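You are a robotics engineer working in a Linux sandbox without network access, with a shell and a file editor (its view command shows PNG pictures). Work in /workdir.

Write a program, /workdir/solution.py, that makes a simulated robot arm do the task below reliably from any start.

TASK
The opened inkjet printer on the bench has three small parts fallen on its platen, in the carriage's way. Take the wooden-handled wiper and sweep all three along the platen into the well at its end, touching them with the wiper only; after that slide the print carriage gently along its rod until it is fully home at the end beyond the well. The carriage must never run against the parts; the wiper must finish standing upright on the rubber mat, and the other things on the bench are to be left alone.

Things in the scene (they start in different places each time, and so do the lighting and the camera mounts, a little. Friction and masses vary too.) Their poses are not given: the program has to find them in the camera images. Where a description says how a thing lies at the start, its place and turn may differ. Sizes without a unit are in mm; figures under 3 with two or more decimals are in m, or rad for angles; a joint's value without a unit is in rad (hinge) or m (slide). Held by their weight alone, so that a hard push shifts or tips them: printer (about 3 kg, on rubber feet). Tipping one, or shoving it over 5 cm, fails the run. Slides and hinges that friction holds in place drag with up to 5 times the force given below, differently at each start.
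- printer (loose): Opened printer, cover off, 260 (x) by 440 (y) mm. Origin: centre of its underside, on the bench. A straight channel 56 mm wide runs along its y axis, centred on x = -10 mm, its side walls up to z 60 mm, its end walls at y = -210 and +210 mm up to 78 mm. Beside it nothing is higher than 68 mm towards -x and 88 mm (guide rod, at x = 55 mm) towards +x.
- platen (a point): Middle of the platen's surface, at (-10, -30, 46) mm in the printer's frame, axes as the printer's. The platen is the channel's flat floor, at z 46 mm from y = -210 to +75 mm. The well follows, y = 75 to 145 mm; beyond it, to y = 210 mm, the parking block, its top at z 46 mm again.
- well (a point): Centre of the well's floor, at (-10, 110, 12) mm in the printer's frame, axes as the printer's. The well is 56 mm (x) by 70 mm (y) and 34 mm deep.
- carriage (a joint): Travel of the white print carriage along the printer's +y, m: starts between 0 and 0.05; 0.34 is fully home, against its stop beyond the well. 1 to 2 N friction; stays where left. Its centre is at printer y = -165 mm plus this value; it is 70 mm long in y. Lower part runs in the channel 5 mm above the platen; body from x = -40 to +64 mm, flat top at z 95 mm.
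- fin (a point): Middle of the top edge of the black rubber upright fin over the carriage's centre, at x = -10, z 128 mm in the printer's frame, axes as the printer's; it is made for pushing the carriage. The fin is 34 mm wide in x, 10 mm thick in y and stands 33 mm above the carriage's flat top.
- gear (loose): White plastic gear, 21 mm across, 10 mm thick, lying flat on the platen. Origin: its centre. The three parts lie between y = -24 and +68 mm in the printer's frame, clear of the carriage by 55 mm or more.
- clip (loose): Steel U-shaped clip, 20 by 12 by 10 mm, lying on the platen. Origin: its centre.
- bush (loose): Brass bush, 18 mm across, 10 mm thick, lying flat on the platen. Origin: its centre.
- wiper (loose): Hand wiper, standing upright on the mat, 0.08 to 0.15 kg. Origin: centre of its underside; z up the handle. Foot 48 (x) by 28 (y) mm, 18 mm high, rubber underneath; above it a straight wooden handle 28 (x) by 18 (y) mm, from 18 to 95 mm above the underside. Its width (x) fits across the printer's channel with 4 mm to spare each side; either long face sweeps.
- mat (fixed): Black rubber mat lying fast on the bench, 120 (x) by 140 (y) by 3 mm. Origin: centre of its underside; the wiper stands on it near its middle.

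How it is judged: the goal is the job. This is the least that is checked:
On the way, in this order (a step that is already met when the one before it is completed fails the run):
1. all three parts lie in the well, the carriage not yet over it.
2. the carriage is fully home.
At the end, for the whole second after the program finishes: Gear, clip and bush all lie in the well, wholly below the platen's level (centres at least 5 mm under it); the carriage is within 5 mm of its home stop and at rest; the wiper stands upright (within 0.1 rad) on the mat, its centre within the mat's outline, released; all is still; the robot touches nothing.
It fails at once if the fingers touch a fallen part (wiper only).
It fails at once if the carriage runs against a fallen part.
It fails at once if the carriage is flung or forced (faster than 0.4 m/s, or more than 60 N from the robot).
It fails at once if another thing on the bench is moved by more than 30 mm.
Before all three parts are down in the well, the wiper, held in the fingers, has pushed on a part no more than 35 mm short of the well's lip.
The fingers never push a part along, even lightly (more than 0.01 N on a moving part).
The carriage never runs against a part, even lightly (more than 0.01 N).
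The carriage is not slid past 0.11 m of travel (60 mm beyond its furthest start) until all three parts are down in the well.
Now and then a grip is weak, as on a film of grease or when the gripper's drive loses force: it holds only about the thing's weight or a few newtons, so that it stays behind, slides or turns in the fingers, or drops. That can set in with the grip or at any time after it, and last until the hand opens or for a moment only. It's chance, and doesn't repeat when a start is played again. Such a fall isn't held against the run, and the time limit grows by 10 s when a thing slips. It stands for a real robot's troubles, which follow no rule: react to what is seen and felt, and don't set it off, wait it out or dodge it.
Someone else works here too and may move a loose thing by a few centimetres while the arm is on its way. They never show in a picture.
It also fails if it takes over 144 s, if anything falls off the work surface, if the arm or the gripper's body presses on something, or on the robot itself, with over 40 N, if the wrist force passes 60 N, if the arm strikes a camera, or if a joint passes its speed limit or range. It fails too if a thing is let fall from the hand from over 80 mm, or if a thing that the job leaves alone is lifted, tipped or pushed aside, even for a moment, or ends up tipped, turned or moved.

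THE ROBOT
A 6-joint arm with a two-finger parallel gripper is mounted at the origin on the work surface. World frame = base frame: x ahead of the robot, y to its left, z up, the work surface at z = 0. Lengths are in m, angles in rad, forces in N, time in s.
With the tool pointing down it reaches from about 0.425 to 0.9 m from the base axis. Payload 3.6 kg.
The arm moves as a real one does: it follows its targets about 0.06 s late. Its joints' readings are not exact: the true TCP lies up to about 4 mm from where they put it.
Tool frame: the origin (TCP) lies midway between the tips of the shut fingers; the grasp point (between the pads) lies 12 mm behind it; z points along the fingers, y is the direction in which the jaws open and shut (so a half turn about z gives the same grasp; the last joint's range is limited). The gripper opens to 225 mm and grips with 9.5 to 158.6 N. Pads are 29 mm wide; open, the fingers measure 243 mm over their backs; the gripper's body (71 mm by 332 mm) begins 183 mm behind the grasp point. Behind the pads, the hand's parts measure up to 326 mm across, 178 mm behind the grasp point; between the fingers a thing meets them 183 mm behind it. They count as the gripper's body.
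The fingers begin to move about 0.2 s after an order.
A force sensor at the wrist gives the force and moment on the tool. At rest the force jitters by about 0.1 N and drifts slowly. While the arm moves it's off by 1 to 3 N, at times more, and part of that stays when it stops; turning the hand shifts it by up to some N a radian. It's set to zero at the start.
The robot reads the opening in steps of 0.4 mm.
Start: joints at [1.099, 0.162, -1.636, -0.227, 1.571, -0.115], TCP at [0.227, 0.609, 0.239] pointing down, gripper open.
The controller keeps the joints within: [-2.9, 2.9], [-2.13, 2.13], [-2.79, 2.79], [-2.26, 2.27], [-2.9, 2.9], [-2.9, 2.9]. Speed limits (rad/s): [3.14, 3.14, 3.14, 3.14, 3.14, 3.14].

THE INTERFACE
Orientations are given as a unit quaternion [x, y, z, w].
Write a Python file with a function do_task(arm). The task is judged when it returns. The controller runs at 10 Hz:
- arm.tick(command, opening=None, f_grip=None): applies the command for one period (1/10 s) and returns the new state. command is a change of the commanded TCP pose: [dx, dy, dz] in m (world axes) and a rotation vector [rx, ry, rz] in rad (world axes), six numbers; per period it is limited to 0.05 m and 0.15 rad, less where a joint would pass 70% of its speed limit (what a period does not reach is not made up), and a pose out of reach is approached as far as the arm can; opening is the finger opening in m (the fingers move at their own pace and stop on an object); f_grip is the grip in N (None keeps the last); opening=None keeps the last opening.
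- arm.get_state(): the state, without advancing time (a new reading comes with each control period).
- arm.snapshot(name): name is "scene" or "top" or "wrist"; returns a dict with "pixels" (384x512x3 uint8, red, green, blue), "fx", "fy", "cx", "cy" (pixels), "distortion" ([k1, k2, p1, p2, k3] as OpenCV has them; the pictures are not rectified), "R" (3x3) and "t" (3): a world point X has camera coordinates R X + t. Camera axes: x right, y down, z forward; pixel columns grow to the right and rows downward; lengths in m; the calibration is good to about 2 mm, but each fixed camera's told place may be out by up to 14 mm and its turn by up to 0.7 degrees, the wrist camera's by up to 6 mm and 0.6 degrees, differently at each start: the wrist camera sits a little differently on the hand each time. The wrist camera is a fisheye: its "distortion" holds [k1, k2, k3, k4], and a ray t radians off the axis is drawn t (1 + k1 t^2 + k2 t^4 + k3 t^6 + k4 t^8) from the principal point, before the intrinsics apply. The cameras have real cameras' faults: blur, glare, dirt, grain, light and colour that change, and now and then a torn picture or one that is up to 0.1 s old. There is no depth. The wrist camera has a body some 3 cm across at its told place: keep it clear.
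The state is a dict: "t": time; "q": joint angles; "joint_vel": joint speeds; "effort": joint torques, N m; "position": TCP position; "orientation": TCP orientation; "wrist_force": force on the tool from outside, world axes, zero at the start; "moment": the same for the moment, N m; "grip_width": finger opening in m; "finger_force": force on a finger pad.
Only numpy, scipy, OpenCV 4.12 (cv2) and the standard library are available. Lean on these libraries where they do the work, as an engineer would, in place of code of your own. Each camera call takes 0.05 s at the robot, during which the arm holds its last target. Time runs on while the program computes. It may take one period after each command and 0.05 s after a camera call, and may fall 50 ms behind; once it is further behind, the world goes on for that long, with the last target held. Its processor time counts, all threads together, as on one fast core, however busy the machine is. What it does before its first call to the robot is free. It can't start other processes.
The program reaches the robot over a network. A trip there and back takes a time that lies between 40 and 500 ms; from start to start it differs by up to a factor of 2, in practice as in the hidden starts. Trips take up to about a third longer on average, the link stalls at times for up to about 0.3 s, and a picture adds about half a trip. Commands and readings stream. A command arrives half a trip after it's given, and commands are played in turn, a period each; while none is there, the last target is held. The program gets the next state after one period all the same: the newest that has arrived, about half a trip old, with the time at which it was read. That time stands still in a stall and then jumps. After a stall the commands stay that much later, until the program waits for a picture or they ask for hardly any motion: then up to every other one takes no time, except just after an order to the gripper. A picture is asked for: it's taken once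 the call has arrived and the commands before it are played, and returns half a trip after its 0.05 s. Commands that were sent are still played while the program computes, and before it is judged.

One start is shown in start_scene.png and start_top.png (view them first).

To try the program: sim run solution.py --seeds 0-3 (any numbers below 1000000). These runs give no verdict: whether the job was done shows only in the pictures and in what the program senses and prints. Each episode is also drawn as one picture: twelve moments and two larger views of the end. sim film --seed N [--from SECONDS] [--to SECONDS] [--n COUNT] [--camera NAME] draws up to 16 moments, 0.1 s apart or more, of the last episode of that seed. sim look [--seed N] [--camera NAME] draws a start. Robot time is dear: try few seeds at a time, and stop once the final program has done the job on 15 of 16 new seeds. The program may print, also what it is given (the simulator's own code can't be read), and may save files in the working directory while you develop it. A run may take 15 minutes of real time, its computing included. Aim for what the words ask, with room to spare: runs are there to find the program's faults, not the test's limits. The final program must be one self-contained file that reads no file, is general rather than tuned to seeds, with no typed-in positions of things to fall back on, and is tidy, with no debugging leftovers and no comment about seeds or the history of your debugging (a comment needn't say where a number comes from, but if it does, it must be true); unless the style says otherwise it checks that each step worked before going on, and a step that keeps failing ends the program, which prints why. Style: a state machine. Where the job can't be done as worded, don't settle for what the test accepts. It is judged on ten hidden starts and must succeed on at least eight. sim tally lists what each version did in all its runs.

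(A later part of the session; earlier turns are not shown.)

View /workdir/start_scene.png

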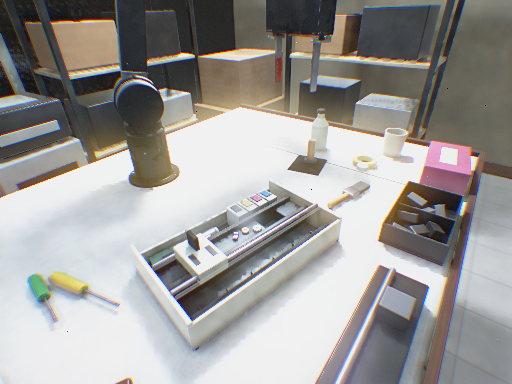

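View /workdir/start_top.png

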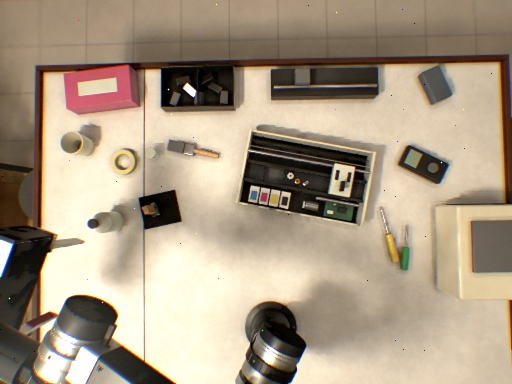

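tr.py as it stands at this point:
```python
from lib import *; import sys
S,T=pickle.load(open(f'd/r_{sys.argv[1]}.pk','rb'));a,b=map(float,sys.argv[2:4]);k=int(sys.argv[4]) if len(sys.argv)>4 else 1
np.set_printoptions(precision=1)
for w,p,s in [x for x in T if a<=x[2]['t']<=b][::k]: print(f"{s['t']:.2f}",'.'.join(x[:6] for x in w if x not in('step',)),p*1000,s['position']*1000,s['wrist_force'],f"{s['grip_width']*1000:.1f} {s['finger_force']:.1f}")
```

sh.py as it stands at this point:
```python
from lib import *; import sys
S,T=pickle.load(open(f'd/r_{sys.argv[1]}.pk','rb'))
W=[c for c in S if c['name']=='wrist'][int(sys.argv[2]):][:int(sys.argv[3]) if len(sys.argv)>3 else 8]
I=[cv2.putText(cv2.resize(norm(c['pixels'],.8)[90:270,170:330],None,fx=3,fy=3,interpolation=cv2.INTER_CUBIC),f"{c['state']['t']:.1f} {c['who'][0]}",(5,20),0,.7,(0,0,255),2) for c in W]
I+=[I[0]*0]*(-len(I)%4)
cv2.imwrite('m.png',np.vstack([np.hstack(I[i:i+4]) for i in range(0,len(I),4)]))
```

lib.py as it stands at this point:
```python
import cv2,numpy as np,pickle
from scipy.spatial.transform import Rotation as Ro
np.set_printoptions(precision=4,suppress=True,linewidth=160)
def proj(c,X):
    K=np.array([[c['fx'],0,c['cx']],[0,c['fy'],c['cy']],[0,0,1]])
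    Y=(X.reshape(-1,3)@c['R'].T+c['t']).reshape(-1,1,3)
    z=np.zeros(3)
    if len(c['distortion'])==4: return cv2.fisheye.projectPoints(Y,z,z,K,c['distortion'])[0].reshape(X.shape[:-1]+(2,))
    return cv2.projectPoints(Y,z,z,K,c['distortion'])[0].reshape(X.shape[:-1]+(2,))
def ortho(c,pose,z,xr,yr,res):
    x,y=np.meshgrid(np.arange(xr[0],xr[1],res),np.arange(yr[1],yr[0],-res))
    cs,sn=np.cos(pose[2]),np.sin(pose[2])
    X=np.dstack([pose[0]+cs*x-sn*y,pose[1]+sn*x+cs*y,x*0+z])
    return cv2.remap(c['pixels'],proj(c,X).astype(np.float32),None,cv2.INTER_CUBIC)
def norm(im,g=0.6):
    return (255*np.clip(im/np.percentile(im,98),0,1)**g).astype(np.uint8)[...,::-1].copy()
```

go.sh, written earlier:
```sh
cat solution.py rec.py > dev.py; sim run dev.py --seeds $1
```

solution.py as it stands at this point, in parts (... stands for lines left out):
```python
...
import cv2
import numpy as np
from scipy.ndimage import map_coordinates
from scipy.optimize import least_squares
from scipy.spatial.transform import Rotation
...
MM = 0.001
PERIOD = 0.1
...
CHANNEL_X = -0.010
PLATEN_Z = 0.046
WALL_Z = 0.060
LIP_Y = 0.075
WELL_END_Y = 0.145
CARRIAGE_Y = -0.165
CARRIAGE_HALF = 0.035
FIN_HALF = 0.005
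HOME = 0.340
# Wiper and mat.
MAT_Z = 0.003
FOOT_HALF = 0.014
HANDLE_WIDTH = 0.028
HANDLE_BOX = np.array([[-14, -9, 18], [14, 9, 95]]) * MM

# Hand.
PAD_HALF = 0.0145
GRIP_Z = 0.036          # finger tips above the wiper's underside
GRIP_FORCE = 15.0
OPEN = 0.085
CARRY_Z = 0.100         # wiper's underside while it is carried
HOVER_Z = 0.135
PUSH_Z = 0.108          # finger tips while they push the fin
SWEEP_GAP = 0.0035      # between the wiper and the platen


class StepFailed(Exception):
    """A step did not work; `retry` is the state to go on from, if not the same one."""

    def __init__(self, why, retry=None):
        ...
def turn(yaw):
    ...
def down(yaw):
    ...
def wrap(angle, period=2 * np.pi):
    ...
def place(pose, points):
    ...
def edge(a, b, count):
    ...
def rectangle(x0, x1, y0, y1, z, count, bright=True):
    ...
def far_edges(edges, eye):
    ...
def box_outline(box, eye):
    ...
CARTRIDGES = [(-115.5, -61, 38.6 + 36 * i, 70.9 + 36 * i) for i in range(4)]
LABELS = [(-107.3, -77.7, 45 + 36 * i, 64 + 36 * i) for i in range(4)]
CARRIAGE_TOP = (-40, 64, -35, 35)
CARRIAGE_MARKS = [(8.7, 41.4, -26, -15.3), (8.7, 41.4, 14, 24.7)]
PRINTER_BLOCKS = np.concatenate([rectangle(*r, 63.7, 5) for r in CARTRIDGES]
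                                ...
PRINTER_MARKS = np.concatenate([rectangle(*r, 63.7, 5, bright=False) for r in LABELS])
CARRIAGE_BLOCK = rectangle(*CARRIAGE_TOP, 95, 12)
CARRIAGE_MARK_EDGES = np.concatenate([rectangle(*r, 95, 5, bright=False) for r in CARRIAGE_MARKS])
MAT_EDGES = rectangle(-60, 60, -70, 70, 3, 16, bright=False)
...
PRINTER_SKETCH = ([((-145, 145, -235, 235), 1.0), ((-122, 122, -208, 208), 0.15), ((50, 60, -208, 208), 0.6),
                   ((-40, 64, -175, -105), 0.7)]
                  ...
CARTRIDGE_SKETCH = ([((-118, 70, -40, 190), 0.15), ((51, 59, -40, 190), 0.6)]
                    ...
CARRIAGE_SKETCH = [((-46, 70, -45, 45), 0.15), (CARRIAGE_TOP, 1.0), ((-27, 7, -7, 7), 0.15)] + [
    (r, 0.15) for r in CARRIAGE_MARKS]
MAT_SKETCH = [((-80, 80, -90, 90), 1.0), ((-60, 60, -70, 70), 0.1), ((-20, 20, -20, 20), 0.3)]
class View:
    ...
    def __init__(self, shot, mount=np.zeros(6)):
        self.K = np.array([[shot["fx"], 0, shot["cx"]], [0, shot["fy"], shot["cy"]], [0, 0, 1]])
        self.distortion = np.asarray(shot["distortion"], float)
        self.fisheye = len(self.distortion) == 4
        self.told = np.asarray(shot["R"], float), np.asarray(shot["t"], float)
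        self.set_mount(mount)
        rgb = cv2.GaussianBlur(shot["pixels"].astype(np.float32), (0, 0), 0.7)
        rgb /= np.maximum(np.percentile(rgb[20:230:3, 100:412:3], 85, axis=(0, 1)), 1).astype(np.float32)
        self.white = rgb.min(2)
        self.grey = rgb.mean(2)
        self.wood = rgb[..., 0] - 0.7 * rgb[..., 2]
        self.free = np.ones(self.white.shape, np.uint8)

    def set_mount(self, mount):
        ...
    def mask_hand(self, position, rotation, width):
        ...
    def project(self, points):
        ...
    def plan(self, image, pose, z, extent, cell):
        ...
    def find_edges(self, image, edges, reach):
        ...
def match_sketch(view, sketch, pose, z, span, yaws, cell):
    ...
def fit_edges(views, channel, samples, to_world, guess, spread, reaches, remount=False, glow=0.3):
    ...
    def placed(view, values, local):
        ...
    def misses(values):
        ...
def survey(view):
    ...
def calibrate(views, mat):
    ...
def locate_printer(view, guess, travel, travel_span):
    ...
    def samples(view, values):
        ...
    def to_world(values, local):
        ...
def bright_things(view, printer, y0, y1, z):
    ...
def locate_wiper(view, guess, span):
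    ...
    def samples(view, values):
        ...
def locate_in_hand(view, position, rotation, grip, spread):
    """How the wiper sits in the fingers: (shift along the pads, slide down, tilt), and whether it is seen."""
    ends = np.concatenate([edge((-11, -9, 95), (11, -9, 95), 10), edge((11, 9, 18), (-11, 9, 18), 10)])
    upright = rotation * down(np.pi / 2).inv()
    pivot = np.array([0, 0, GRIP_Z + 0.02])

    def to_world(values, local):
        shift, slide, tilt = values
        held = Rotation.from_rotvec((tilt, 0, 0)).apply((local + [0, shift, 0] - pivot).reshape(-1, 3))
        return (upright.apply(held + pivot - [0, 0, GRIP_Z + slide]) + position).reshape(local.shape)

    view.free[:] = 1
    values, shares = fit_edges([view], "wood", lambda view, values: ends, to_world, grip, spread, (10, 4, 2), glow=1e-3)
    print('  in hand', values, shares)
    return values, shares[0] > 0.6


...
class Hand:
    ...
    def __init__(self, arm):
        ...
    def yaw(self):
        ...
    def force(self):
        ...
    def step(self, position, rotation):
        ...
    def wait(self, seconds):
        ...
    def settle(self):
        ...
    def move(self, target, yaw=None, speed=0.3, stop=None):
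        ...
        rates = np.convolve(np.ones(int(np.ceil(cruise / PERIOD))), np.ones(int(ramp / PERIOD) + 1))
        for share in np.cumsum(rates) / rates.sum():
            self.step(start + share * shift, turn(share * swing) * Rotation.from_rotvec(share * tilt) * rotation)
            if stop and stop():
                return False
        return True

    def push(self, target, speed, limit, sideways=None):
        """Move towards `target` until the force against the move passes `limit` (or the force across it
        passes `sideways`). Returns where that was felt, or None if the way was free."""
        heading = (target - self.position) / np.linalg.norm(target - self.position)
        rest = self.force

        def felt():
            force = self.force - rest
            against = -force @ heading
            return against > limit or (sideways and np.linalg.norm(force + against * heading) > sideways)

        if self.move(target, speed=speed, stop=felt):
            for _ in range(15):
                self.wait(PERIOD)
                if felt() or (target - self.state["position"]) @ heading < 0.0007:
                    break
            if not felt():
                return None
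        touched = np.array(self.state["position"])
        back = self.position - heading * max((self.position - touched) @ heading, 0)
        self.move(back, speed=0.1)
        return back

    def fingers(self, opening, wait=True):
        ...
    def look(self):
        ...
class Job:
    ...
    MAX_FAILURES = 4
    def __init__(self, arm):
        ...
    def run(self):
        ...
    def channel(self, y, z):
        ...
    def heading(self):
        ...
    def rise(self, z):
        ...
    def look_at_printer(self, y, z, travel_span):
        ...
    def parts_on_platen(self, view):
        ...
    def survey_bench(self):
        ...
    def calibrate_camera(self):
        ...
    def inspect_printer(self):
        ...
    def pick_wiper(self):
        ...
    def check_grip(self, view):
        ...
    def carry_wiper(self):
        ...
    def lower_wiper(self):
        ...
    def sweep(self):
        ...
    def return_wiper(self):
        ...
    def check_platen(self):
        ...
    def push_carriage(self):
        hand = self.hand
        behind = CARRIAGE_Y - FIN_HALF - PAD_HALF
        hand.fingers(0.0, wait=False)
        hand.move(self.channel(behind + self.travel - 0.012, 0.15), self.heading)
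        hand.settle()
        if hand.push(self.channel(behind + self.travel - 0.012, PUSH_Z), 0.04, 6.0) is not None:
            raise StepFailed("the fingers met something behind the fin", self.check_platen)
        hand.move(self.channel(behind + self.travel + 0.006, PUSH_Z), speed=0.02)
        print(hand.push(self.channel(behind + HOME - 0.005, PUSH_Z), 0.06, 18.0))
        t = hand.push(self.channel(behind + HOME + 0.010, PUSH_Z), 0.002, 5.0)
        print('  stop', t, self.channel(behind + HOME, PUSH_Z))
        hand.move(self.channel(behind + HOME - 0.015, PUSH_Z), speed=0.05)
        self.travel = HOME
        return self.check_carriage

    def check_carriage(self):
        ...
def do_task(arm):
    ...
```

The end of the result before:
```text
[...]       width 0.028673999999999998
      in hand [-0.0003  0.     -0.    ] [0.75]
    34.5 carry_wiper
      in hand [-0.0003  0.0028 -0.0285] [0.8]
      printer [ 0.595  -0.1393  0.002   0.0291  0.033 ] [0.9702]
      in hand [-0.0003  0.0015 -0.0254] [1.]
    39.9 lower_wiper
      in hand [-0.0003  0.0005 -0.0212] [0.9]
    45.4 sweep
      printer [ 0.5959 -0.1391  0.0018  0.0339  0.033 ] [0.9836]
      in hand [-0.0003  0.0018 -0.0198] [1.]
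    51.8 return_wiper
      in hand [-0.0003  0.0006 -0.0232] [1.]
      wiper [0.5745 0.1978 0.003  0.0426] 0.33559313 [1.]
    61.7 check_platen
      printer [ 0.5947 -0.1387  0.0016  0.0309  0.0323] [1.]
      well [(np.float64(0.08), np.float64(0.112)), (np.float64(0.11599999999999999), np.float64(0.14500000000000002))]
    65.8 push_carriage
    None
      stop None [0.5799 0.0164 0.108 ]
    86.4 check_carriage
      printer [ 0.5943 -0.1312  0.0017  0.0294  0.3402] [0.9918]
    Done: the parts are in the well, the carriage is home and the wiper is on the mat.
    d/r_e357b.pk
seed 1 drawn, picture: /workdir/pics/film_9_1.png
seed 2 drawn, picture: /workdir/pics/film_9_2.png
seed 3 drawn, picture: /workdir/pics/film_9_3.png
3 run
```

```bash
cd /workdir; python3 tr.py e357b 68 87 3; python3 tr.py 6f757 66 79 3;python3 tr.py 7c1d9 63 74 3; python3 sh.py 6f757 8 12
```

View /workdir/m.png

View /workdir/pics/film_9_3.png

```text
68.20 push_c.push.move [ 589.8 -303.2  115.6] [ 593.2 -305.1  147.8] [-0.3  0.9  0.3] 0.4 0.0
68.43 push_c.push.wait [ 589.8 -303.2  108. ] [ 590.8 -303.5  134.8] [-0.4  0.2  0.3] 0.4 0.0
68.82 push_c.push.wait [ 589.8 -303.2  108. ] [ 590.  -303.   118.8] [-0.1  0.1  0.3] 0.4 0.0
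69.08 push_c.push.wait [ 589.8 -303.2  108. ] [ 589.9 -302.9  108.9] [ 0.3 -0.1 -1.3] 0.4 0.0
69.42 push_c.move [ 589.7 -299.6  108. ] [ 589.8 -302.9  108.2] [-0.   0.3  0.2] 0.4 0.0
69.71 push_c.move [ 589.5 -294.2  108. ] [ 589.8 -302.9  108.2] [-0.2  0.2  0.2] 0.4 0.0
70.01 push_c.move [ 589.3 -288.8  108. ] [ 588.6 -300.   105.9] [-0.   0.9  0.2] 0.4 0.0
70.30 push_c.push.move [ 589.1 -282.2  108. ] [ 589.2 -294.   107.2] [-0.2  0.1  0.5] 0.4 0.0
70.61 push_c.push.move [ 588.6 -264.4  108. ] [ 589.3 -291.3  108.4] [ 2.9 -6.  -5.1] 0.4 3.0
70.92 push_c.push.move [ 588.  -246.6  108. ] [ 589.1 -285.6  108.4] [ 3.2 -6.1 -5.2] 0.4 3.0
71.17 push_c.push.move [ 587.5 -228.8  108. ] [ 588.7 -273.7  108.4] [ 2.5 -6.1 -4.7] 0.4 3.1
71.53 push_c.push.move [ 586.9 -211.1  108. ] [ 588.1 -252.9  108.4] [ 2.6 -5.8 -6.1] 0.4 3.1
71.79 push_c.push.move [ 586.4 -193.3  108. ] [ 587.6 -237.1  108.4] [ 3.  -5.7 -6.3] 0.4 3.1
72.12 push_c.push.move [ 585.8 -175.5  108. ] [ 587.  -217.3  108.4] [ 2.4 -6.1 -6.1] 0.4 3.1
72.41 push_c.push.move [ 585.3 -157.7  108. ] [ 586.4 -200.5  108.4] [ 2.8 -6.5 -4.6] 0.4 3.1
72.68 push_c.push.move [ 584.7 -139.9  108. ] [ 585.9 -184.2  108.4] [ 3.4 -5.8 -5.9] 0.4 3.1
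72.96 push_c.push.move [ 584.2 -122.1  108. ] [ 585.4 -167.9  108.4] [ 2.2 -6.3 -5.7] 0.4 3.1
73.30 push_c.push.move [ 583.6 -104.3  108. ] [ 584.8 -147.6  108.4] [ 2.9 -6.6 -5.4] 0.4 3.1
73.58 push_c.push.move [583.1 -86.5 108. ] [ 584.3 -131.3  108.4] [ 2.6 -5.8 -5.6] 0.4 3.1
73.93 push_c.push.move [582.5 -68.7 108. ] [ 583.6 -110.3  108.4] [ 2.5 -6.6 -5.9] 0.4 3.1
74.22 push_c.push.move [582.  -50.9 108. ] [583.1 -93.  108.4] [ 2.8 -5.7 -5.8] 0.4 3.1
74.52 push_c.push.move [581.4 -33.1 108. ] [582.6 -75.8 108.4] [ 3.1 -6.  -5.3] 0.4 3.1
74.73 push_c.push.move [580.9 -15.3 108. ] [582.2 -62.9 108.4] [ 3.1 -6.2 -5.2] 0.4 3.1
75.12 push_c.push.move [580.3   2.5 108. ] [581.5 -40.2 108.4] [ 3.3 -6.3 -5.7] 0.4 3.1
75.34 push_c.push.wait [580.1  11.4 108. ] [581.1 -26.9 108.4] [ 3.  -5.9 -4.9] 0.4 3.1
75.70 push_c.push.wait [580.1  11.4 108. ] [580.5  -5.6 108.3] [ 3.1 -6.1 -4.5] 0.4 3.1
76.02 push_c.push.wait [580.1  11.4 108. ] [580.   10.1 108.3] [ 2.6 -4.  -4.6] 0.4 2.9
76.28 push_c.push.wait [580.1  11.4 108. ] [580.   10.5 108.3] [ 2.9 -5.5 -4.5] 0.4 2.9
76.62 push_c.push.wait [580.1  11.4 108. ] [580.   10.5 108.3] [ 2.8 -5.6 -4.4] 0.4 2.9
76.91 push_c.push.move [580.1  11.6 108. ] [580.   10.5 108.3] [ 2.7 -5.7 -4.6] 0.4 2.9
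77.17 push_c.push.move [580.   12.2 108. ] [580.   10.5 108.3] [ 2.9 -5.7 -4.6] 0.4 2.9
77.53 push_c.push.move [580.   12.8 108. ] [580.   10.5 108.3] [ 3.  -5.6 -4.8] 0.4 2.9
77.83 push_c.push.move [580.   13.4 108. ] [580.   11.  108.3] [ 2.7 -5.7 -4.2] 0.4 2.9
77.99 push_c.push.move [580.  14. 108.] [580.   11.3 108.3] [ 2.6 -5.6 -4.4] 0.4 2.9
78.41 push_c.push.move [580.   14.6 108. ] [580.   12.2 108.3] [ 2.  -5.5 -4.2] 0.4 2.9
78.67 push_c.push.move [580.   15.2 108. ] [580.   12.7 108.3] [ 1.9 -5.9 -3.7] 0.4 2.9
78.95 push_c.push.move [579.9  15.8 108. ] [579.9  13.3 108.3] [ 1.6 -5.6 -4. ] 0.4 2.9
79.28 push_c.push.move [579.9  16.4 108. ] [579.9  13.8 108.3] [ 1.7 -5.4 -3.8] 0.4 2.9
79.58 push_c.push.move [579.9  17.  108. ] [579.9  14.5 108.3] [ 1.6 -5.5 -3.7] 0.4 2.9
79.89 push_c.push.move [579.9  17.6 108. ] [579.9  15.2 108.3] [ 1.7 -5.6 -3.7] 0.4 2.9
80.22 push_c.push.move [579.9  18.2 108. ] [579.9  15.6 108.3] [ 2.5 -6.1 -3.7] 0.4 3.3
80.52 push_c.push.move [579.8  18.8 108. ] [579.8  15.6 108.4] [ 3.8 -8.  -4. ] 0.4 4.2
80.74 push_c.push.move [579.8  19.4 108. ] [579.8  15.8 108.3] [ 1.  -9.  -3.1] 0.4 4.7
81.08 push_c.push.move [579.8  20.  108. ] [579.7  16.  108.4] [ 1.2 -9.1 -2.3] 0.4 4.6
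81.41 push_c.push.move [579.8  20.6 108. ] [579.7  16.7 108.3] [ 0.  -9.4 -2.1] 0.4 4.9
81.71 push_c.push.move [579.8  21.2 108. ] [579.7  17.3 108.3] [ 0.2 -9.6 -2.2] 0.4 4.9
82.00 push_c.push.move [579.7  21.8 108. ] [579.7  17.9 108.3] [ 0.1 -9.6 -1.8] 0.4 4.9
82.25 push_c.push.move [579.7  22.4 108. ] [579.7  18.4 108.3] [ 0.2 -9.8 -1.9] 0.4 4.9
82.54 push_c.push.move [579.7  23.  108. ] [579.6  19.  108.4] [-0.  -9.8 -2. ] 0.4 4.9
82.92 push_c.push.move [579.7  23.6 108. ] [579.6  19.7 108.3] [ 0.3 -9.9 -2. ] 0.4 4.9
83.17 push_c.push.move [579.7  24.2 108. ] [579.6  20.2 108.3] [ 0.5 -9.6 -2.1] 0.4 4.9
83.45 push_c.push.move [579.7  24.8 108. ] [579.6  20.8 108.3] [ 0.4 -9.6 -2. ] 0.4 4.9
83.79 push_c.push.move [579.6  25.4 108. ] [579.6  21.4 108.3] [ 0.2 -9.5 -1.9] 0.4 4.9
84.09 push_c.push.move [579.6  26.  108. ] [579.5  22.  108.3] [ 0.4 -9.5 -2.1] 0.4 4.9
84.38 push_c.push.wait [579.6  26.4 108. ] [579.5  22.6 108.3] [ 0.7 -9.9 -2.2] 0.4 4.9
84.68 push_c.push.wait [579.6  26.4 108. ] [579.5  23.3 108.3] [ 0.2 -9.5 -2.1] 0.4 4.9
84.94 push_c.push.wait [579.6  26.4 108. ] [579.5  23.8 108.3] [ 0.5 -9.2 -2. ] 0.4 4.9
85.28 push_c.push.wait [579.6  26.4 108. ] [579.5  23.8 108.3] [ 0.3 -9.4 -1.7] 0.4 4.9
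85.60 push_c.push.wait [579.6  26.4 108. ] [579.5  23.8 108.3] [ 0.2 -9.5 -1.6] 0.4 4.9
85.92 push_c.move [579.7  23.9 108. ] [579.5  23.8 108.3] [ 0.3 -9.5 -1.9] 0.4 4.9
86.17 push_c.move [580.1   8.9 108. ] [579.5  23.8 108.3] [ 0.4 -9.5 -1.7] 0.4 4.9
86.42 check_.rise.move [580.4   1.4 112.3] [579.5  23.8 108.3] [ 0.4 -9.5 -1.8] 0.4 4.9
86.77 check_.rise.move [580.4   1.4 147. ] [579.9  14.6 108.4] [-0.1  0.4  1.2] 0.4 0.0
66.01 push_c.move [ 456.5 -161.6  108. ] [ 457.1 -172.2  106.8] [1.  0.6 0.4] 0.4 0.0
66.32 push_c.move [ 455.8 -156.3  108. ] [ 457.2 -165.6  108. ] [1.1 1.1 0.8] 0.4 0.0
66.62 push_c.push.move [ 453.8 -141.6  108. ] [ 456.7 -160.8  108.8] [ 3.6 -4.1 -4.8] 0.4 2.8
66.92 push_c.push.move [ 451.5 -124.   108. ] [ 455.9 -154.1  109. ] [ 2.6 -6.6 -6.1] 0.4 2.9
67.22 push_c.push.move [ 449.1 -106.4  108. ] [ 453.8 -137.2  109.2] [ 0.9 -5.2 -5.2] 0.4 2.9
67.49 push_c.push.move [446.8 -88.7 108. ] [ 451.7 -121.6  109.1] [ 0.4 -2.7 -4.2] 0.4 2.8
67.80 push_c.push.move [444.4 -71.1 108. ] [ 449.3 -103.9  109.1] [-0.2 -5.  -4.3] 0.4 2.9
68.12 push_c.push.move [442.1 -53.5 108. ] [446.8 -84.7 109.1] [-0.5 -5.3 -3.4] 0.4 2.9
68.42 push_c.push.move [439.7 -35.9 108. ] [444.4 -67.1 109. ] [-1.5 -4.7 -3.7] 0.4 2.9
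68.67 push_c.push.move [437.4 -18.3 108. ] [442.5 -52.9 109. ] [-2.7 -5.5 -2.3] 0.4 2.9
69.02 push_c.push.move [435.   -0.6 108. ] [440.1 -34.4 109. ] [-1.9 -5.6 -2.6] 0.4 2.9
69.30 push_c.push.move [432.6  17.  108. ] [437.9 -17.8 109. ] [-2.8 -5.5 -2.3] 0.4 2.9
69.62 push_c.push.move [430.3  34.6 108. ] [435.4   0.9 109. ] [-3.1 -5.2 -1.4] 0.4 2.9
69.91 push_c.push.move [427.9  52.2 108. ] [433.2  18.  109. ] [-4.5 -5.1 -0.9] 0.4 2.9
70.23 push_c.push.move [425.6  69.8 108. ] [430.7  37.2 109. ] [-3.5 -5.  -0.2] 0.4 2.9
70.53 push_c.push.move [423.2  87.5 108. ] [428.5  54.3 109. ] [-3.  -5.5 -0.2] 0.4 2.9
70.76 push_c.push.move [420.9 105.1 108. ] [426.6  68.1 109. ] [ 1.8 -4.7 -1.8] 0.4 2.9
71.06 push_c.push.move [418.5 122.7 108. ] [423.5  85.7 109.1] [ 6.5 -4.1  0.2] 0.4 2.9
71.42 push_c.push.wait [418.1 125.6 108. ] [418.6 106.6 108.8] [ 5.5 -4.1  4.5] 0.4 2.9
71.72 push_c.push.wait [418.1 125.6 108. ] [414.7 122.3 107.5] [ 5.6 -4.   4.4] 0.4 2.8
72.02 push_c.push.wait [418.1 125.6 108. ] [414.4 123.6 107.5] [ 5.2 -3.8  4.4] 0.4 2.7
72.32 push_c.push.wait [418.1 125.6 108. ] [414.4 123.6 107.5] [ 5.4 -3.8  4.5] 0.4 2.7
72.58 push_c.push.wait [418.1 125.6 108. ] [414.4 123.6 107.5] [ 5.4 -3.7  4.6] 0.4 2.7
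72.92 push_c.push.move [418.1 126.  108. ] [414.4 123.6 107.5] [ 5.5 -3.6  4.6] 0.4 2.7
73.22 push_c.push.move [418.  126.6 108. ] [414.4 123.6 107.5] [ 5.5 -3.5  4.5] 0.4 2.7
73.53 push_c.push.move [417.9 127.2 108. ] [414.3 124.1 107.5] [ 6.1 -3.5  2.9] 0.4 2.7
73.79 push_c.push.move [417.8 127.8 108. ] [414.1 124.5 107.5] [ 6.3 -3.8  2.2] 0.4 2.7
74.08 push_c.push.move [417.7 128.4 108. ] [413.9 125.1 107.3] [ 3.6 -4.1  4.6] 0.4 2.7
74.40 push_c.push.move [417.7 129.  108. ] [413.6 125.9 107. ] [ 4.2 -4.1  5.4] 0.4 2.7
74.71 push_c.push.move [417.6 129.5 108. ] [413.5 126.4 107. ] [ 2.5 -4.3  4.1] 0.4 2.7
74.98 push_c.push.move [417.5 130.1 108. ] [413.4 127.  107. ] [ 2.6 -4.1  3.8] 0.4 2.7
75.33 push_c.push.move [417.4 130.7 108. ] [413.3 127.6 107. ] [ 2.9 -4.1  3.7] 0.4 2.7
75.62 push_c.push.move [417.3 131.3 108. ] [413.2 128.1 107. ] [ 3.1 -3.8  4. ] 0.4 2.7
75.92 push_c.push.move [417.3 131.9 108. ] [413.1 128.7 107. ] [ 3.5 -3.9  3.8] 0.4 2.7
76.22 push_c.push.move [417.2 132.5 108. ] [413.  129.3 107. ] [ 3.5 -4.1  3.7] 0.4 2.7
76.53 push_c.push.move [417.1 133.1 108. ] [413.  129.8 107. ] [ 4.2 -5.8  3.8] 0.4 3.6
76.82 push_c.push.move [417.  133.7 108. ] [413.  129.8 107. ] [ 3.8 -7.8  4.4] 0.4 4.6
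77.12 push_c.push.move [417.  134.2 108. ] [413.  129.9 107. ] [ 3.7 -9.6  5. ] 0.4 5.6
77.41 push_c.move [418.8 120.6 108. ] [413.  129.9 107. ] [  3.6 -11.5   5.4] 0.4 6.5
77.73 check_.rise.move [419.4 115.7 121. ] [413.3 129.3 106.9] [0.3 2.2 0.2] 0.4 0.0
78.02 check_.rise.move [419.4 115.7 155.7] [417.5 116.8 107.1] [-0.7 -1.4 -3.3] 0.4 0.0
78.31 check_.look_a.move [420.2 110.1 160. ] [419.8 116.  130.6] [ 0.9  1.5 -0.2] 0.4 0.0
78.62 check_.look_a.move [426.9  59.7 160. ] [420.1 116.  159.4] [1.3 1.3 2.3] 0.4 0.0
78.90 check_.look_a.move [431.4  26.  160. ] [422.9 102.4 161.7] [-0.5  3.8  1.1] 12.0 0.0
63.02 push_c.push.wait [ 535.6 -315.4  108. ] [ 535.7 -315.4  115.9] [0.1 0.5 0.1] 0.4 0.0
63.39 push_c.move [ 535.9 -313.6  108. ] [ 535.5 -315.3  108.2] [0.1 0.2 0.3] 0.4 0.0
63.65 push_c.move [ 536.8 -308.3  108. ] [ 535.5 -315.2  108.2] [0.3 0.4 0.5] 0.4 0.0
63.98 push_c.move [ 537.6 -303.   108. ] [ 535.7 -310.5  106.2] [0.  0.6 0.5] 0.4 0.0
64.28 push_c.move [ 538.5 -297.7  108. ] [ 537.2 -304.9  107.3] [0.2 0.3 0.3] 0.4 0.0
64.59 push_c.push.move [ 540.9 -283.1  108. ] [ 538.2 -299.5  108.3] [-0.4 -2.  -1.9] 0.4 1.0
64.88 push_c.push.move [ 543.8 -265.6  108. ] [ 539.7 -290.7  108.4] [-0.4 -2.2 -1.7] 0.4 1.2
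65.17 push_c.push.move [ 546.8 -248.1  108. ] [ 542.7 -273.   108.5] [-1.8 -1.7 -2.2] 0.4 1.2
65.40 push_c.push.move [ 549.7 -230.7  108. ] [ 544.9 -260.   108.5] [-1.3 -2.2 -1.9] 0.4 1.2
65.73 push_c.push.move [ 552.6 -213.2  108. ] [ 548.1 -240.6  108.6] [ 0.3 -2.  -1.9] 0.4 1.2
66.08 push_c.push.move [ 555.5 -195.7  108. ] [ 551.4 -220.7  108.6] [ 0.  -2.5 -2.8] 0.4 1.2
66.38 push_c.push.move [ 558.4 -178.2  108. ] [ 554.4 -203.2  108.6] [ 0.6 -2.5 -2.4] 0.4 1.2
66.67 push_c.push.move [ 561.3 -160.8  108. ] [ 557.2 -186.2  108.6] [ 1.  -2.2 -2.6] 0.4 1.2
66.98 push_c.push.move [ 564.2 -143.3  108. ] [ 560.3 -167.8  108.6] [ 0.5 -2.4 -2. ] 0.4 1.2
67.27 push_c.push.move [ 567.1 -125.8  108. ] [ 563.  -151.3  108.6] [ 1.5 -2.4 -1.8] 0.4 1.2
67.57 push_c.push.move [ 570.  -108.3  108. ] [ 565.9 -133.8  108.6] [ 1.7 -2.2 -1.7] 0.4 1.2
67.84 push_c.push.move [572.9 -90.8 108. ] [ 568.6 -117.5  108.6] [ 1.7 -2.4 -0.8] 0.4 1.2
68.16 push_c.push.move [575.8 -73.4 108. ] [571.7 -99.1 108.6] [ 2.3 -2.9 -0.7] 0.4 1.2
68.42 push_c.push.move [578.7 -55.9 108. ] [574.1 -84.  108.6] [ 1.5 -2.4 -0.6] 0.4 1.2
68.74 push_c.push.move [581.6 -38.4 108. ] [576.6 -64.9 108.6] [ 2.1 -2.7 -0.3] 0.4 1.2
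69.05 push_c.push.move [584.5 -20.9 108. ] [578.4 -46.7 108.6] [ 0.2 -2.  -0.5] 0.4 1.2
69.39 push_c.push.move [586.9  -6.4 108. ] [583.6 -27.2 108.8] [-2.9 -1.5 -0.6] 0.4 1.2
69.67 push_c.push.wait [586.9  -6.4 108. ] [587.1 -11.3 109. ] [-2.5 -2.2 -0.8] 0.4 1.2
69.99 push_c.push.move [587.   -6.2 108. ] [587.8  -5.8 109.1] [ 1.3 -1.9  0.8] 0.4 0.9
70.28 push_c.push.move [587.1  -5.6 108. ] [587.5  -5.8 108.9] [ 1.2 -1.5  1.3] 0.4 0.8
70.58 push_c.push.move [587.2  -5.  108. ] [587.4  -5.8 108.8] [ 0.9 -1.6  1.2] 0.4 0.8
70.88 push_c.push.move [587.3  -4.4 108. ] [587.4  -4.9 108.8] [ 1.7 -2.5  0.6] 0.4 1.0
71.18 push_c.push.move [587.3  -3.8 108. ] [587.3  -4.2 108.3] [ 0.7 -1.8  2.1] 0.4 1.0
71.48 push_c.push.move [587.4  -3.2 108. ] [587.3  -3.7 108.3] [ 0.9 -1.1  0.8] 0.4 0.7
71.72 push_c.push.move [587.5  -2.6 108. ] [587.2  -3.4 108.3] [ 1.5 -2.   0.5] 0.4 1.0
72.07 push_c.push.move [587.6  -2.  108. ] [587.3  -2.7 108.4] [ 0.3 -2.  -1.8] 0.4 1.0
72.38 push_c.push.move [587.7  -1.4 108. ] [587.5  -2.1 108.3] [-1.3 -2.8  2.2] 0.4 1.7
72.67 push_c.push.move [587.8  -0.9 108. ] [587.5  -2.1 108.3] [-2.  -5.   1.6] 0.4 2.9
72.99 push_c.push.move [587.6  -2.1 108. ] [587.5  -2.1 108.3] [-3.4 -6.9  2.7] 0.4 3.9
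73.29 push_c.move [585.7 -13.9 108. ] [587.5  -2.1 108.3] [-4.5 -8.6  3.5] 0.4 4.8
73.57 check_.rise.move [585.3 -16.2 121. ] [587.5  -4.4 108.3] [0.6 1.5 0.9] 0.4 0.0
73.86 check_.rise.move [585.3 -16.2 155.7] [587.5 -15.8 109.5] [ 0.9 -1.1  1.5] 0.4 0.0
```

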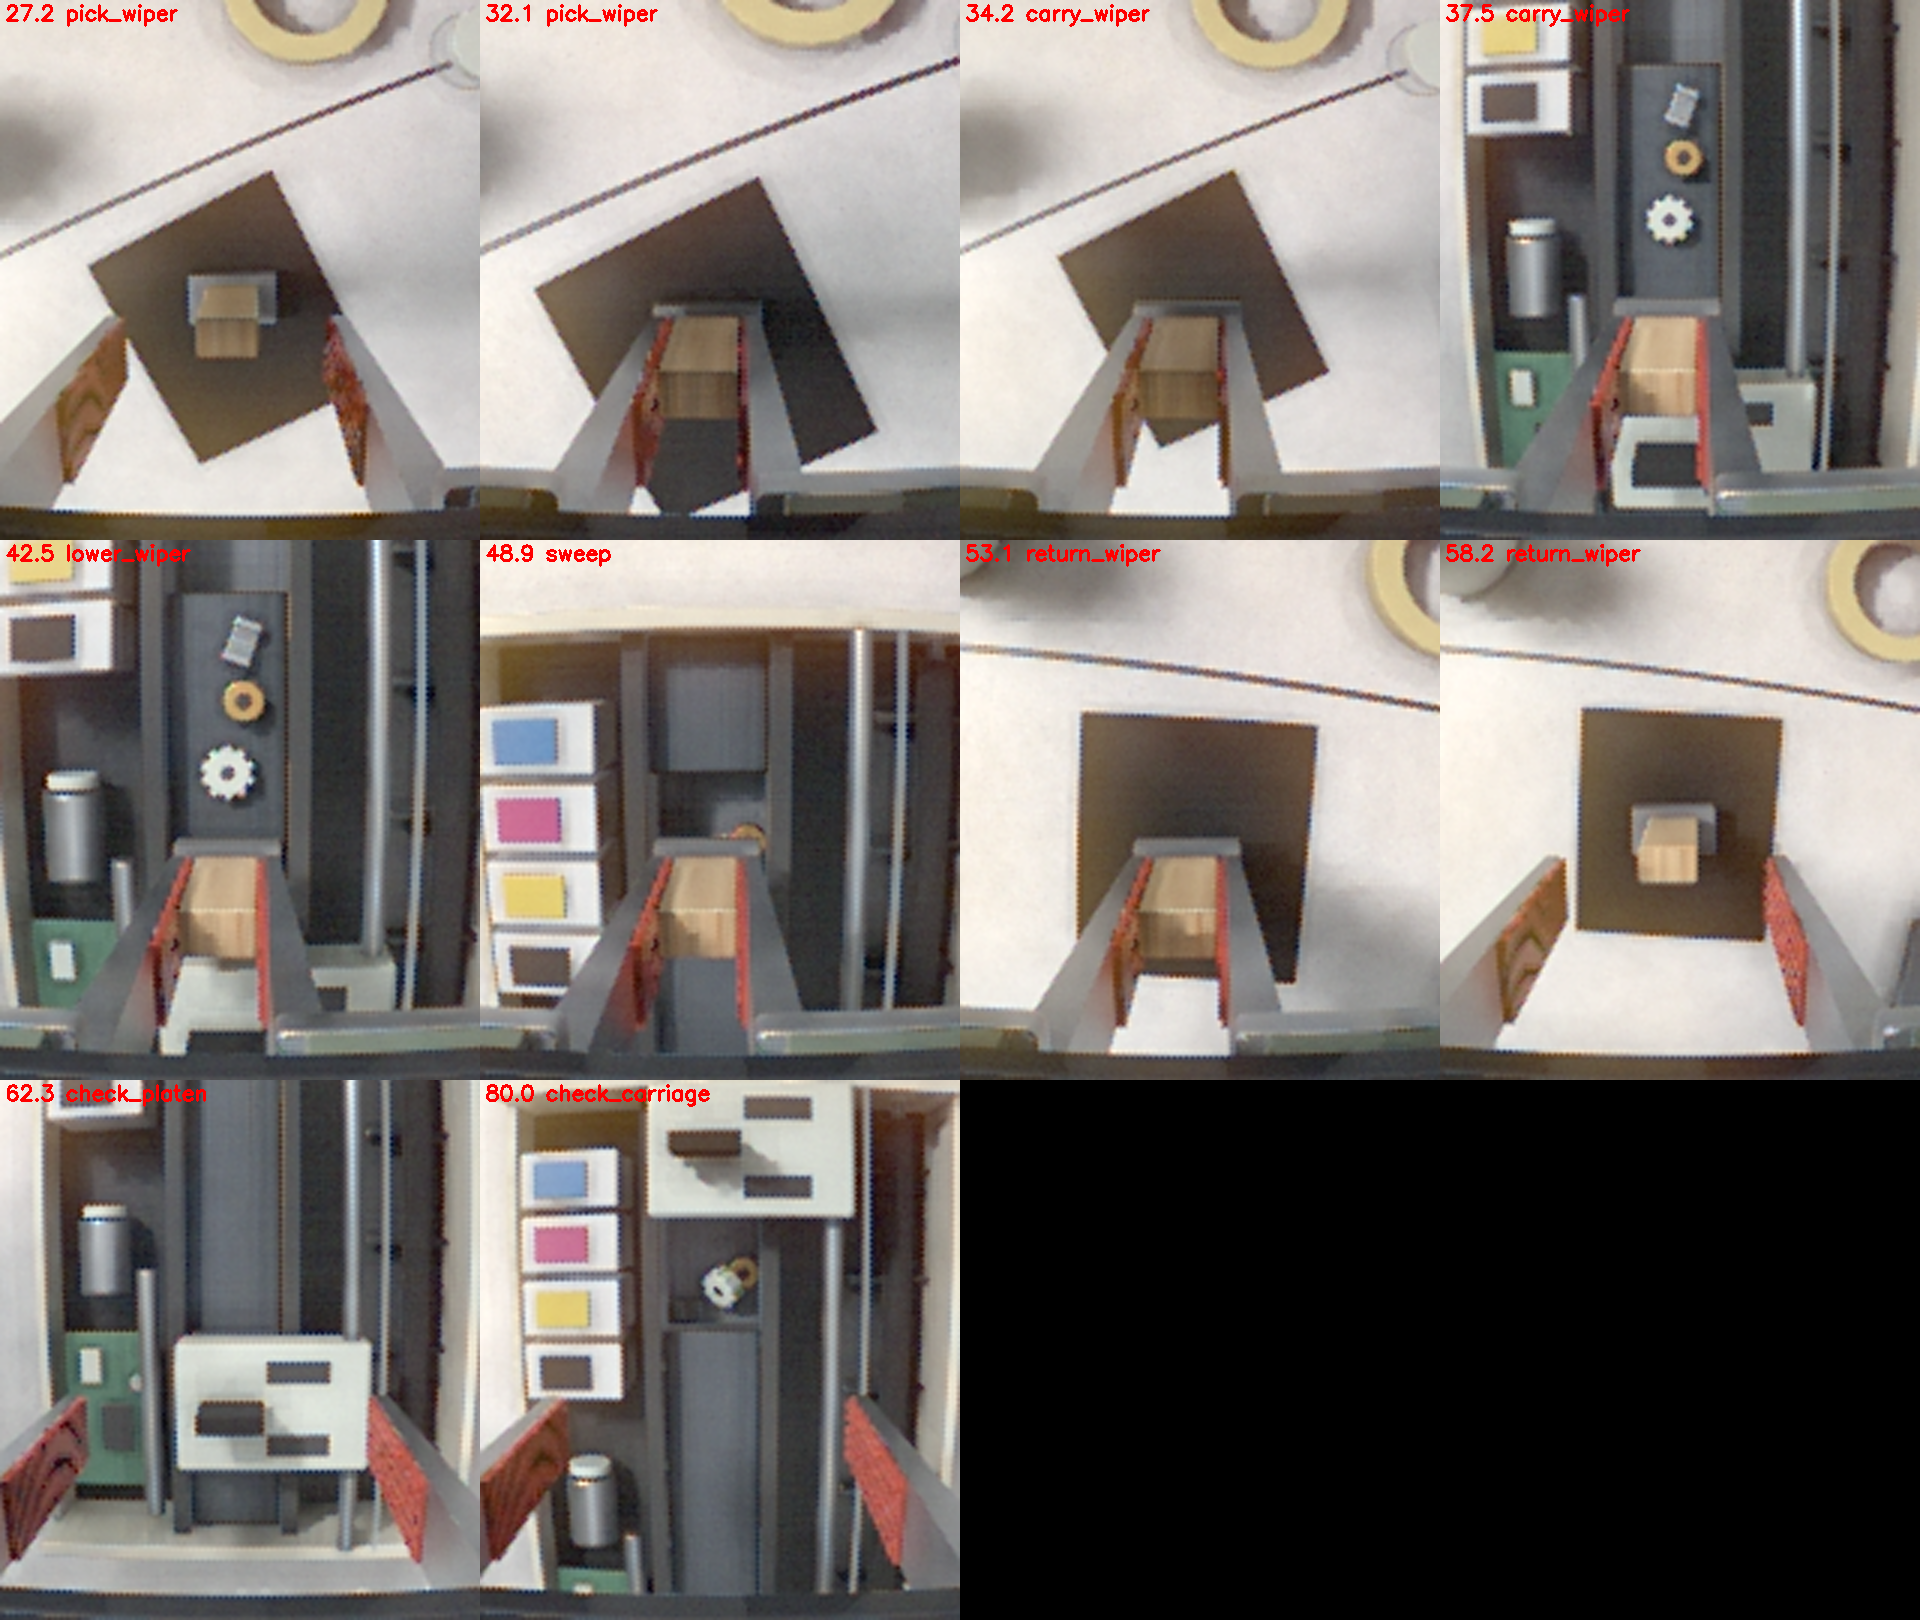

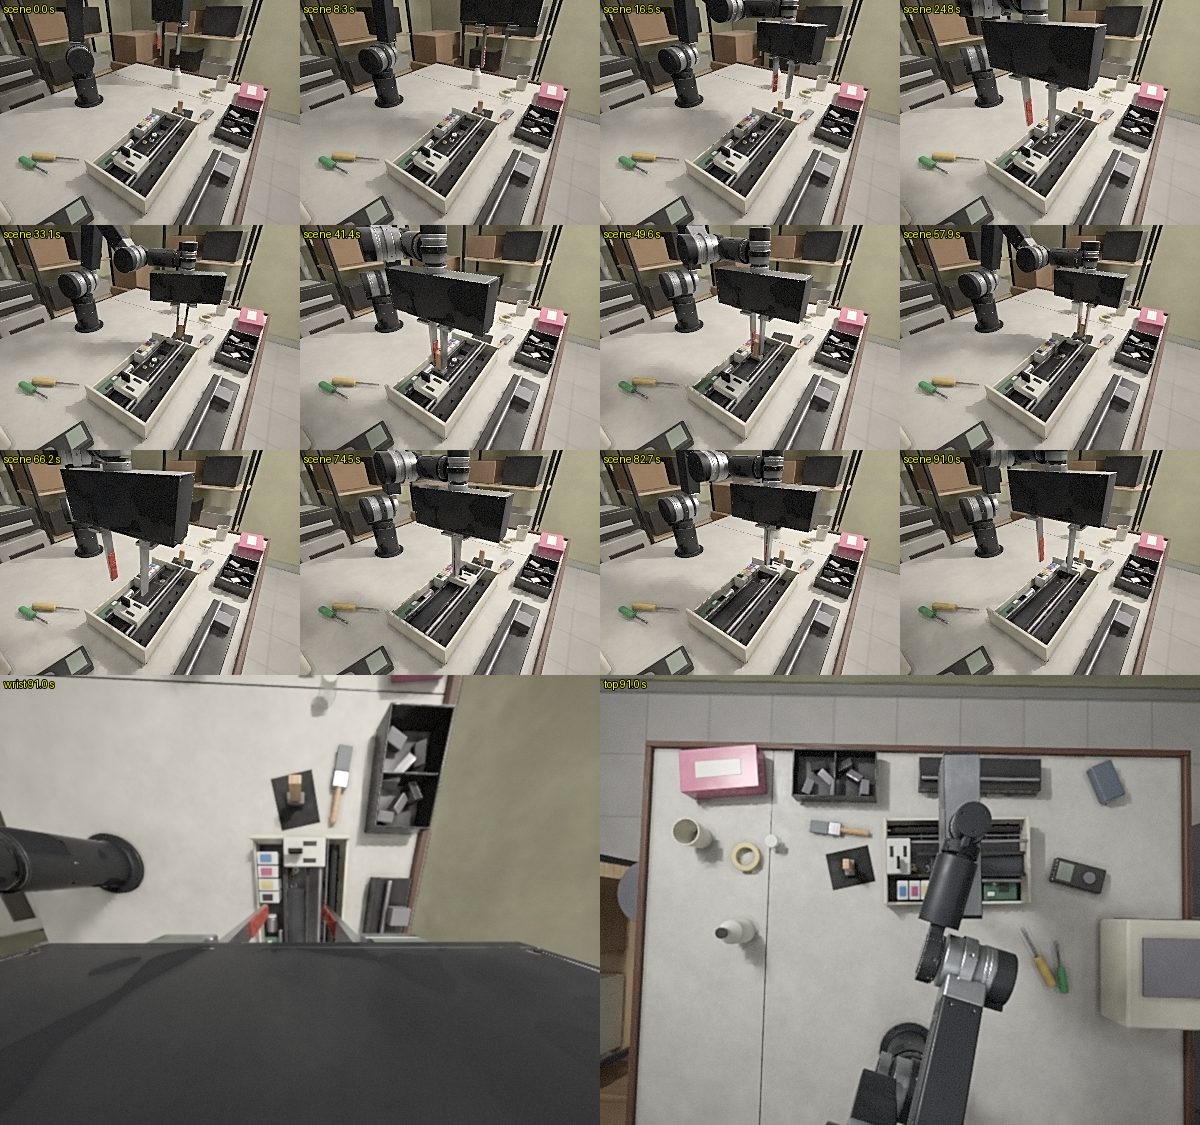

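```bash
cd /workdir; python3 - <<'E'
s=open('solution.py').read()
s=s.replace("        self.free = np.ones","        self.tan = rgb[..., 0] - rgb[..., 2]\n        self.free = np.ones")
s=s.replace('fit_edges([view], "wood", lambda view, values: ends','fit_edges([view], "tan", lambda view, values: ends')
s=s.replace("PAD_HALF = 0.0145","PAD_HALF = 0.015")
s=s.replace("PUSH_Z = 0.108          # finger tips while they push the fin","PUSH_Z = 0.117, 0.105   # finger tips on the fin, at no travel and at home")
a=s.index("        behind = CARRIAGE_Y - FIN_HALF");b=s.index("        return self.check_carriage")
s=s[:a]+'''
        def at_fin(travel):
            # The tips sink as they go: rubbing down the fin presses the printer onto its feet.
            return self.channel(CARRIAGE_Y + travel - FIN_HALF - PAD_HALF, np.interp(travel, (0, HOME), PUSH_Z))

        start = at_fin(self.travel - 0.012)
        hand.move(np.r_[start[:2], 0.15], self.heading)
        hand.fingers(0.0)
        if hand.push(start, 0.04, 6.0) is not None:
            raise StepFailed("the fingers met something behind the fin", self.check_platen)
        hand.move(at_fin(self.travel + 0.003), speed=0.02)
        print(hand.push(at_fin(HOME - 0.004), 0.06, 14.0, slack=0.003))
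        print(hand.push(at_fin(HOME + 0.003), 0.002, 2.5, slack=0.003), at_fin(HOME))
        hand.move(at_fin(HOME - 0.015), speed=0.05)
        self.travel = HOME
'''+s[b:]
s=s.replace("limit, sideways=None):","limit, sideways=None, slack=0.0007):").replace("@ heading < 0.0007","@ heading < slack")
open('solution.py','w').write(s)
E
cat > t2.py <<'E'
from lib import *; import solution as S, glob
def view(c):
    v=S.View(c,c['mount']);v.mask_hand(c['pos'],Ro.from_quat(c['quat']),c['state']['grip_width']);return v
if __name__=='__main__':
  for f in sorted(glob.glob('d/r_*.pk')):
    D,T=pickle.load(open(f,'rb'));print(f);g=None
    for c in D:
        if c['name']=='wrist' and abs(c['state']['grip_width']-.028)<.003:
            a=(view(c),c['pos'],Ro.from_quat(c['quat']))
            if g is None: g,_=S.locate_in_hand(*a,np.zeros(3),[.02,1e-5,1e-4])
            else: S.locate_in_hand(*a,g,[1e-5,.03,.3])
E
python3 t2.py; bash go.sh 4-9 | grep -v "printer \[\|wiper \[\|^       \["
```

```text
d/r_6f757.pk
  in hand [ 0.0008 -0.      0.    ] [1.]
  in hand [ 0.0008 -0.0109  0.0847] [0.65]
  in hand [ 0.0008  0.0014 -0.0118] [1.]
  in hand [ 0.0008  0.0029 -0.008 ] [0.8]
  in hand [0.0008 0.0017 0.0051] [1.]
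  in hand [ 0.0008 -0.0115  0.094 ] [0.95]
d/r_7c1d9.pk
  in hand [-0.0006  0.     -0.    ] [1.]
  in hand [-0.0006  0.0017 -0.0238] [1.]
  in hand [-0.0006  0.0017 -0.0187] [1.]
  in hand [-0.0006 -0.0011  0.003 ] [1.]
  in hand [-0.0006 -0.0014  0.0005] [1.]
  in hand [-0.0006 -0.0017  0.0025] [1.]
d/r_d2b09.pk
  in hand [-0.0003  0.     -0.    ] [1.]
  in hand [-0.0003  0.0034 -0.0251] [1.]
  in hand [-0.0003 -0.0003 -0.0009] [0.85]
  in hand [-0.0003  0.003   0.0032] [0.9]
  in hand [-0.0003  0.0024 -0.005 ] [0.95]
  in hand [-0.0003 -0.0015 -0.0031] [0.9]
  in hand [-0.0003  0.0051  0.0315] [0.9]
  in hand [-0.0003  0.0056  0.0255] [1.]
  in hand [-0.0003  0.0023  0.0353] [0.85]
  in hand [-0.0003  0.0112  0.028 ] [0.9]
  in hand [-0.0003  0.0075  0.0278] [1.]
  in hand [-0.0003  0.0047  0.0323] [1.]
  in hand [-0.0003  0.0116  0.0241] [1.]
d/r_e357b.pk
  in hand [-0.0003  0.     -0.    ] [0.8]
  in hand [-0.0003  0.0019 -0.0187] [1.]
  in hand [-0.0003  0.0013 -0.0236] [1.]
  in hand [-0.0003  0.0016 -0.0275] [0.8]
  in hand [-0.0003  0.0023 -0.0231] [1.]
  in hand [-0.0003  0.0019 -0.0307] [0.85]
seed 4: ran (78.46 s, 1.84 s of it while the program computed)
  peaks (forces smoothed over 0.04 s; joint_speed as a share of its limit): {'wrist_N': 10.28, 'joint_speed': 0.39}
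  printed:
    0.0 survey_bench
    0.0 calibrate_camera
    18.9 inspect_printer
      parts [-0.0223  0.0047  0.0137  0.0327  0.0467  0.0637]
    22.0 pick_wiper
      width 0.027965999999999998
      in hand [-0.0017 -0.      0.    ] [1.]
    32.1 carry_wiper
      in hand [-0.0017  0.0062 -0.0246] [1.]
      in hand [-0.0017  0.0052 -0.0271] [1.]
    37.3 lower_wiper
      in hand [-0.0017 -0.0021  0.0321] [1.]
    42.0 sweep
      in hand [-0.0017  0.0033 -0.0083] [1.]
    48.2 return_wiper
      in hand [-0.0017  0.003   0.0053] [1.]
    57.4 check_platen
      well [(np.float64(0.091), np.float64(0.11699999999999999))]
    61.5 push_carriage
    None
    [ 0.5397 -0.0297  0.1051] [ 0.5397 -0.03    0.105 ]
    74.5 check_carriage
    Done: the parts are in the well, the carriage is home and the wiper is on the mat.
    d/r_0854d.pk
seed 5: ran (78.35 s, 2.12 s of it while the program computed)
  peaks (forces smoothed over 0.04 s; joint_speed as a share of its limit): {'wrist_N': 15.33, 'joint_speed': 0.39}
  printed:
    0.0 survey_bench
    0.0 calibrate_camera
    18.3 inspect_printer
      parts [-0.0206  0.0024  0.0124  0.0454  0.0464  0.0674]
    21.4 pick_wiper
      width 0.027965999999999998
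      in hand [-0.001 -0.     0.   ] [0.7]
    31.6 carry_wiper
      in hand [-0.001   0.0047 -0.0154] [1.]
      in hand [-0.001   0.0049 -0.0124] [1.]
    36.7 lower_wiper
      in hand [-0.001   0.0012  0.0114] [0.95]
    41.4 sweep
      in hand [-0.001   0.0027  0.0043] [0.85]
    47.5 return_wiper
      in hand [-0.001  -0.0098  0.078 ] [1.]
    56.6 check_platen
      well [(np.float64(0.078), np.float64(0.119)), (np.float64(0.11499999999999999), np.float64(0.139))]
    60.6 push_carriage
    None
    [0.5115 0.1399 0.1051] [0.5114 0.1397 0.105 ]
    74.2 check_carriage
    Done: the parts are in the well, the carriage is home and the wiper is on the mat.
    d/r_707e3.pk
seed 6: ran (85.98 s, 1.55 s of it while the program computed)
  peaks (forces smoothed over 0.04 s; joint_speed as a share of its limit): {'wrist_N': 27.0, 'joint_speed': 0.39}
  printed:
    0.0 survey_bench
    0.0 calibrate_camera
    19.7 inspect_printer
      parts [-0.0164  0.0016  0.0076  0.0346  0.0446  0.0686]
    22.9 pick_wiper
      width 0.028673999999999998
      in hand [ 0.0001  0.     -0.    ] [0.95]
    33.8 carry_wiper
      in hand [ 0.0001  0.0028 -0.0193] [1.]
      in hand [ 0.0001  0.0025 -0.0218] [0.95]
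    39.6 lower_wiper
      in hand [ 0.0001  0.0023 -0.0118] [1.]
    44.9 sweep
      in hand [ 0.0001  0.002  -0.0187] [1.]
    51.4 return_wiper
      in hand [ 0.0001 -0.0114  0.088 ] [0.75]
    61.6 check_platen
      well [(np.float64(0.123), np.float64(0.14500000000000002))]
    66.1 push_carriage
    None
    None [0.4742 0.1059 0.105 ]
    81.5 check_carriage
    Done: the parts are in the well, the carriage is home and the wiper is on the mat.
    d/r_23c07.pk
seed 7: ran (79.62 s, 2.25 s of it while the program computed)
  peaks (forces smoothed over 0.04 s; joint_speed as a share of its limit): {'wrist_N': 10.58, 'joint_speed': 0.39}
  printed:
    0.0 survey_bench
    0.0 calibrate_camera
    18.9 inspect_printer
      parts [-0.024  0.003  0.013  0.033  0.043  0.062]
    22.0 pick_wiper
      width 0.028319999999999998
      in hand [-0.0003 -0.      0.    ] [1.]
    31.9 carry_wiper
      in hand [-0.0003  0.0029 -0.0126] [1.]
      in hand [-0.0003  0.0012 -0.0241] [1.]
    37.1 lower_wiper
      in hand [-0.0003  0.0011 -0.0267] [1.]
    41.9 sweep
      in hand [-0.0003  0.     -0.0141] [1.]
    48.1 return_wiper
      in hand [-0.0003 -0.0126  0.101 ] [1.]
    57.3 check_platen
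      well [(np.float64(0.081), np.float64(0.088)), (np.float64(0.083), np.float64(0.111))]
    61.4 push_carriage
    None
    [0.5526 0.0191 0.105 ] [0.5526 0.0185 0.105 ]
    75.2 check_carriage
    Done: the parts are in the well, the carriage is home and the wiper is on the mat.
    d/r_f856c.pk
seed 8: ran (79.78 s, 1.35 s of it while the program computed)
  peaks (forces smoothed over 0.04 s; joint_speed as a share of its limit): {'wrist_N': 10.09, 'joint_speed': 0.41}
  printed:
    0.0 survey_bench
    0.0 calibrate_camera
    17.9 inspect_printer
      parts [-0.019  0.001  0.009  0.037  0.04   0.063]
    21.2 pick_wiper
      width 0.027965999999999998
      in hand [ 0.0028  0.     -0.    ] [0.5]
    31.8 carry_wiper
      in hand [ 0.0028 -0.0063 -0.0305] [1.]
      in hand [0.0028 0.0059 0.0995] [1.]
    37.2 lower_wiper
      in hand [ 0.0028 -0.0048 -0.0505] [1.]
    41.8 sweep
      in hand [ 0.0028 -0.0053 -0.0484] [1.]
    47.8 return_wiper
      in hand [ 0.0028 -0.0046 -0.0508] [1.]
    57.2 check_platen
      well [(np.float64(0.082), np.float64(0.089)), (np.float64(0.082), np.float64(0.10400000000000001)), (np.float64(0.092), np.float64(0.11499999999999999))]
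    61.5 push_carriage
    None
    None [0.4481 0.0636 0.105 ]
    75.6 check_carriage
    Done: the parts are in the well, the carriage is home and the wiper is on the mat.
    d/r_a9db1.pk
seed 9: ran (84.6 s, 1.6 s of it while the program computed)
  peaks (forces smoothed over 0.04 s; joint_speed as a share of its limit): {'wrist_N': 10.13, 'joint_speed': 0.39}
  printed:
    0.0 survey_bench
    0.0 calibrate_camera
    20.0 inspect_printer
      parts [-0.0157  0.0033  0.0113  0.0373  0.0433  0.0663]
    23.2 pick_wiper
      width 0.027965999999999998
      in hand [ 0.0001  0.     -0.    ] [1.]
    34.3 carry_wiper
      in hand [ 0.0001  0.003  -0.026 ] [0.85]
      in hand [ 0.0001 -0.0014 -0.0033] [1.]
    39.8 lower_wiper
      in hand [ 0.0001 -0.0008 -0.0028] [0.95]
    45.0 sweep
      in hand [ 0.0001 -0.0003 -0.0072] [1.]
    51.4 return_wiper
      in hand [ 0.0001  0.0005 -0.008 ] [1.]
    61.2 check_platen
      well [(np.float64(0.079), np.float64(0.127))]
    65.5 push_carriage
    None
    [0.5853 0.0521 0.1051] [0.5852 0.0518 0.105 ]
    80.0 check_carriage
    Done: the parts are in the well, the carriage is home and the wiper is on the mat.
    d/r_55abe.pk
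seed 4 drawn, picture: /workdir/pics/film_15_4.png
seed 5 drawn, picture: /workdir/pics/film_15_5.png
seed 6 drawn, picture: /workdir/pics/film_15_6.png
seed 7 drawn, picture: /workdir/pics/film_15_7.png
seed 8 drawn, picture: /workdir/pics/film_15_8.png
seed 9 drawn, picture: /workdir/pics/film_15_9.png
6 run
```

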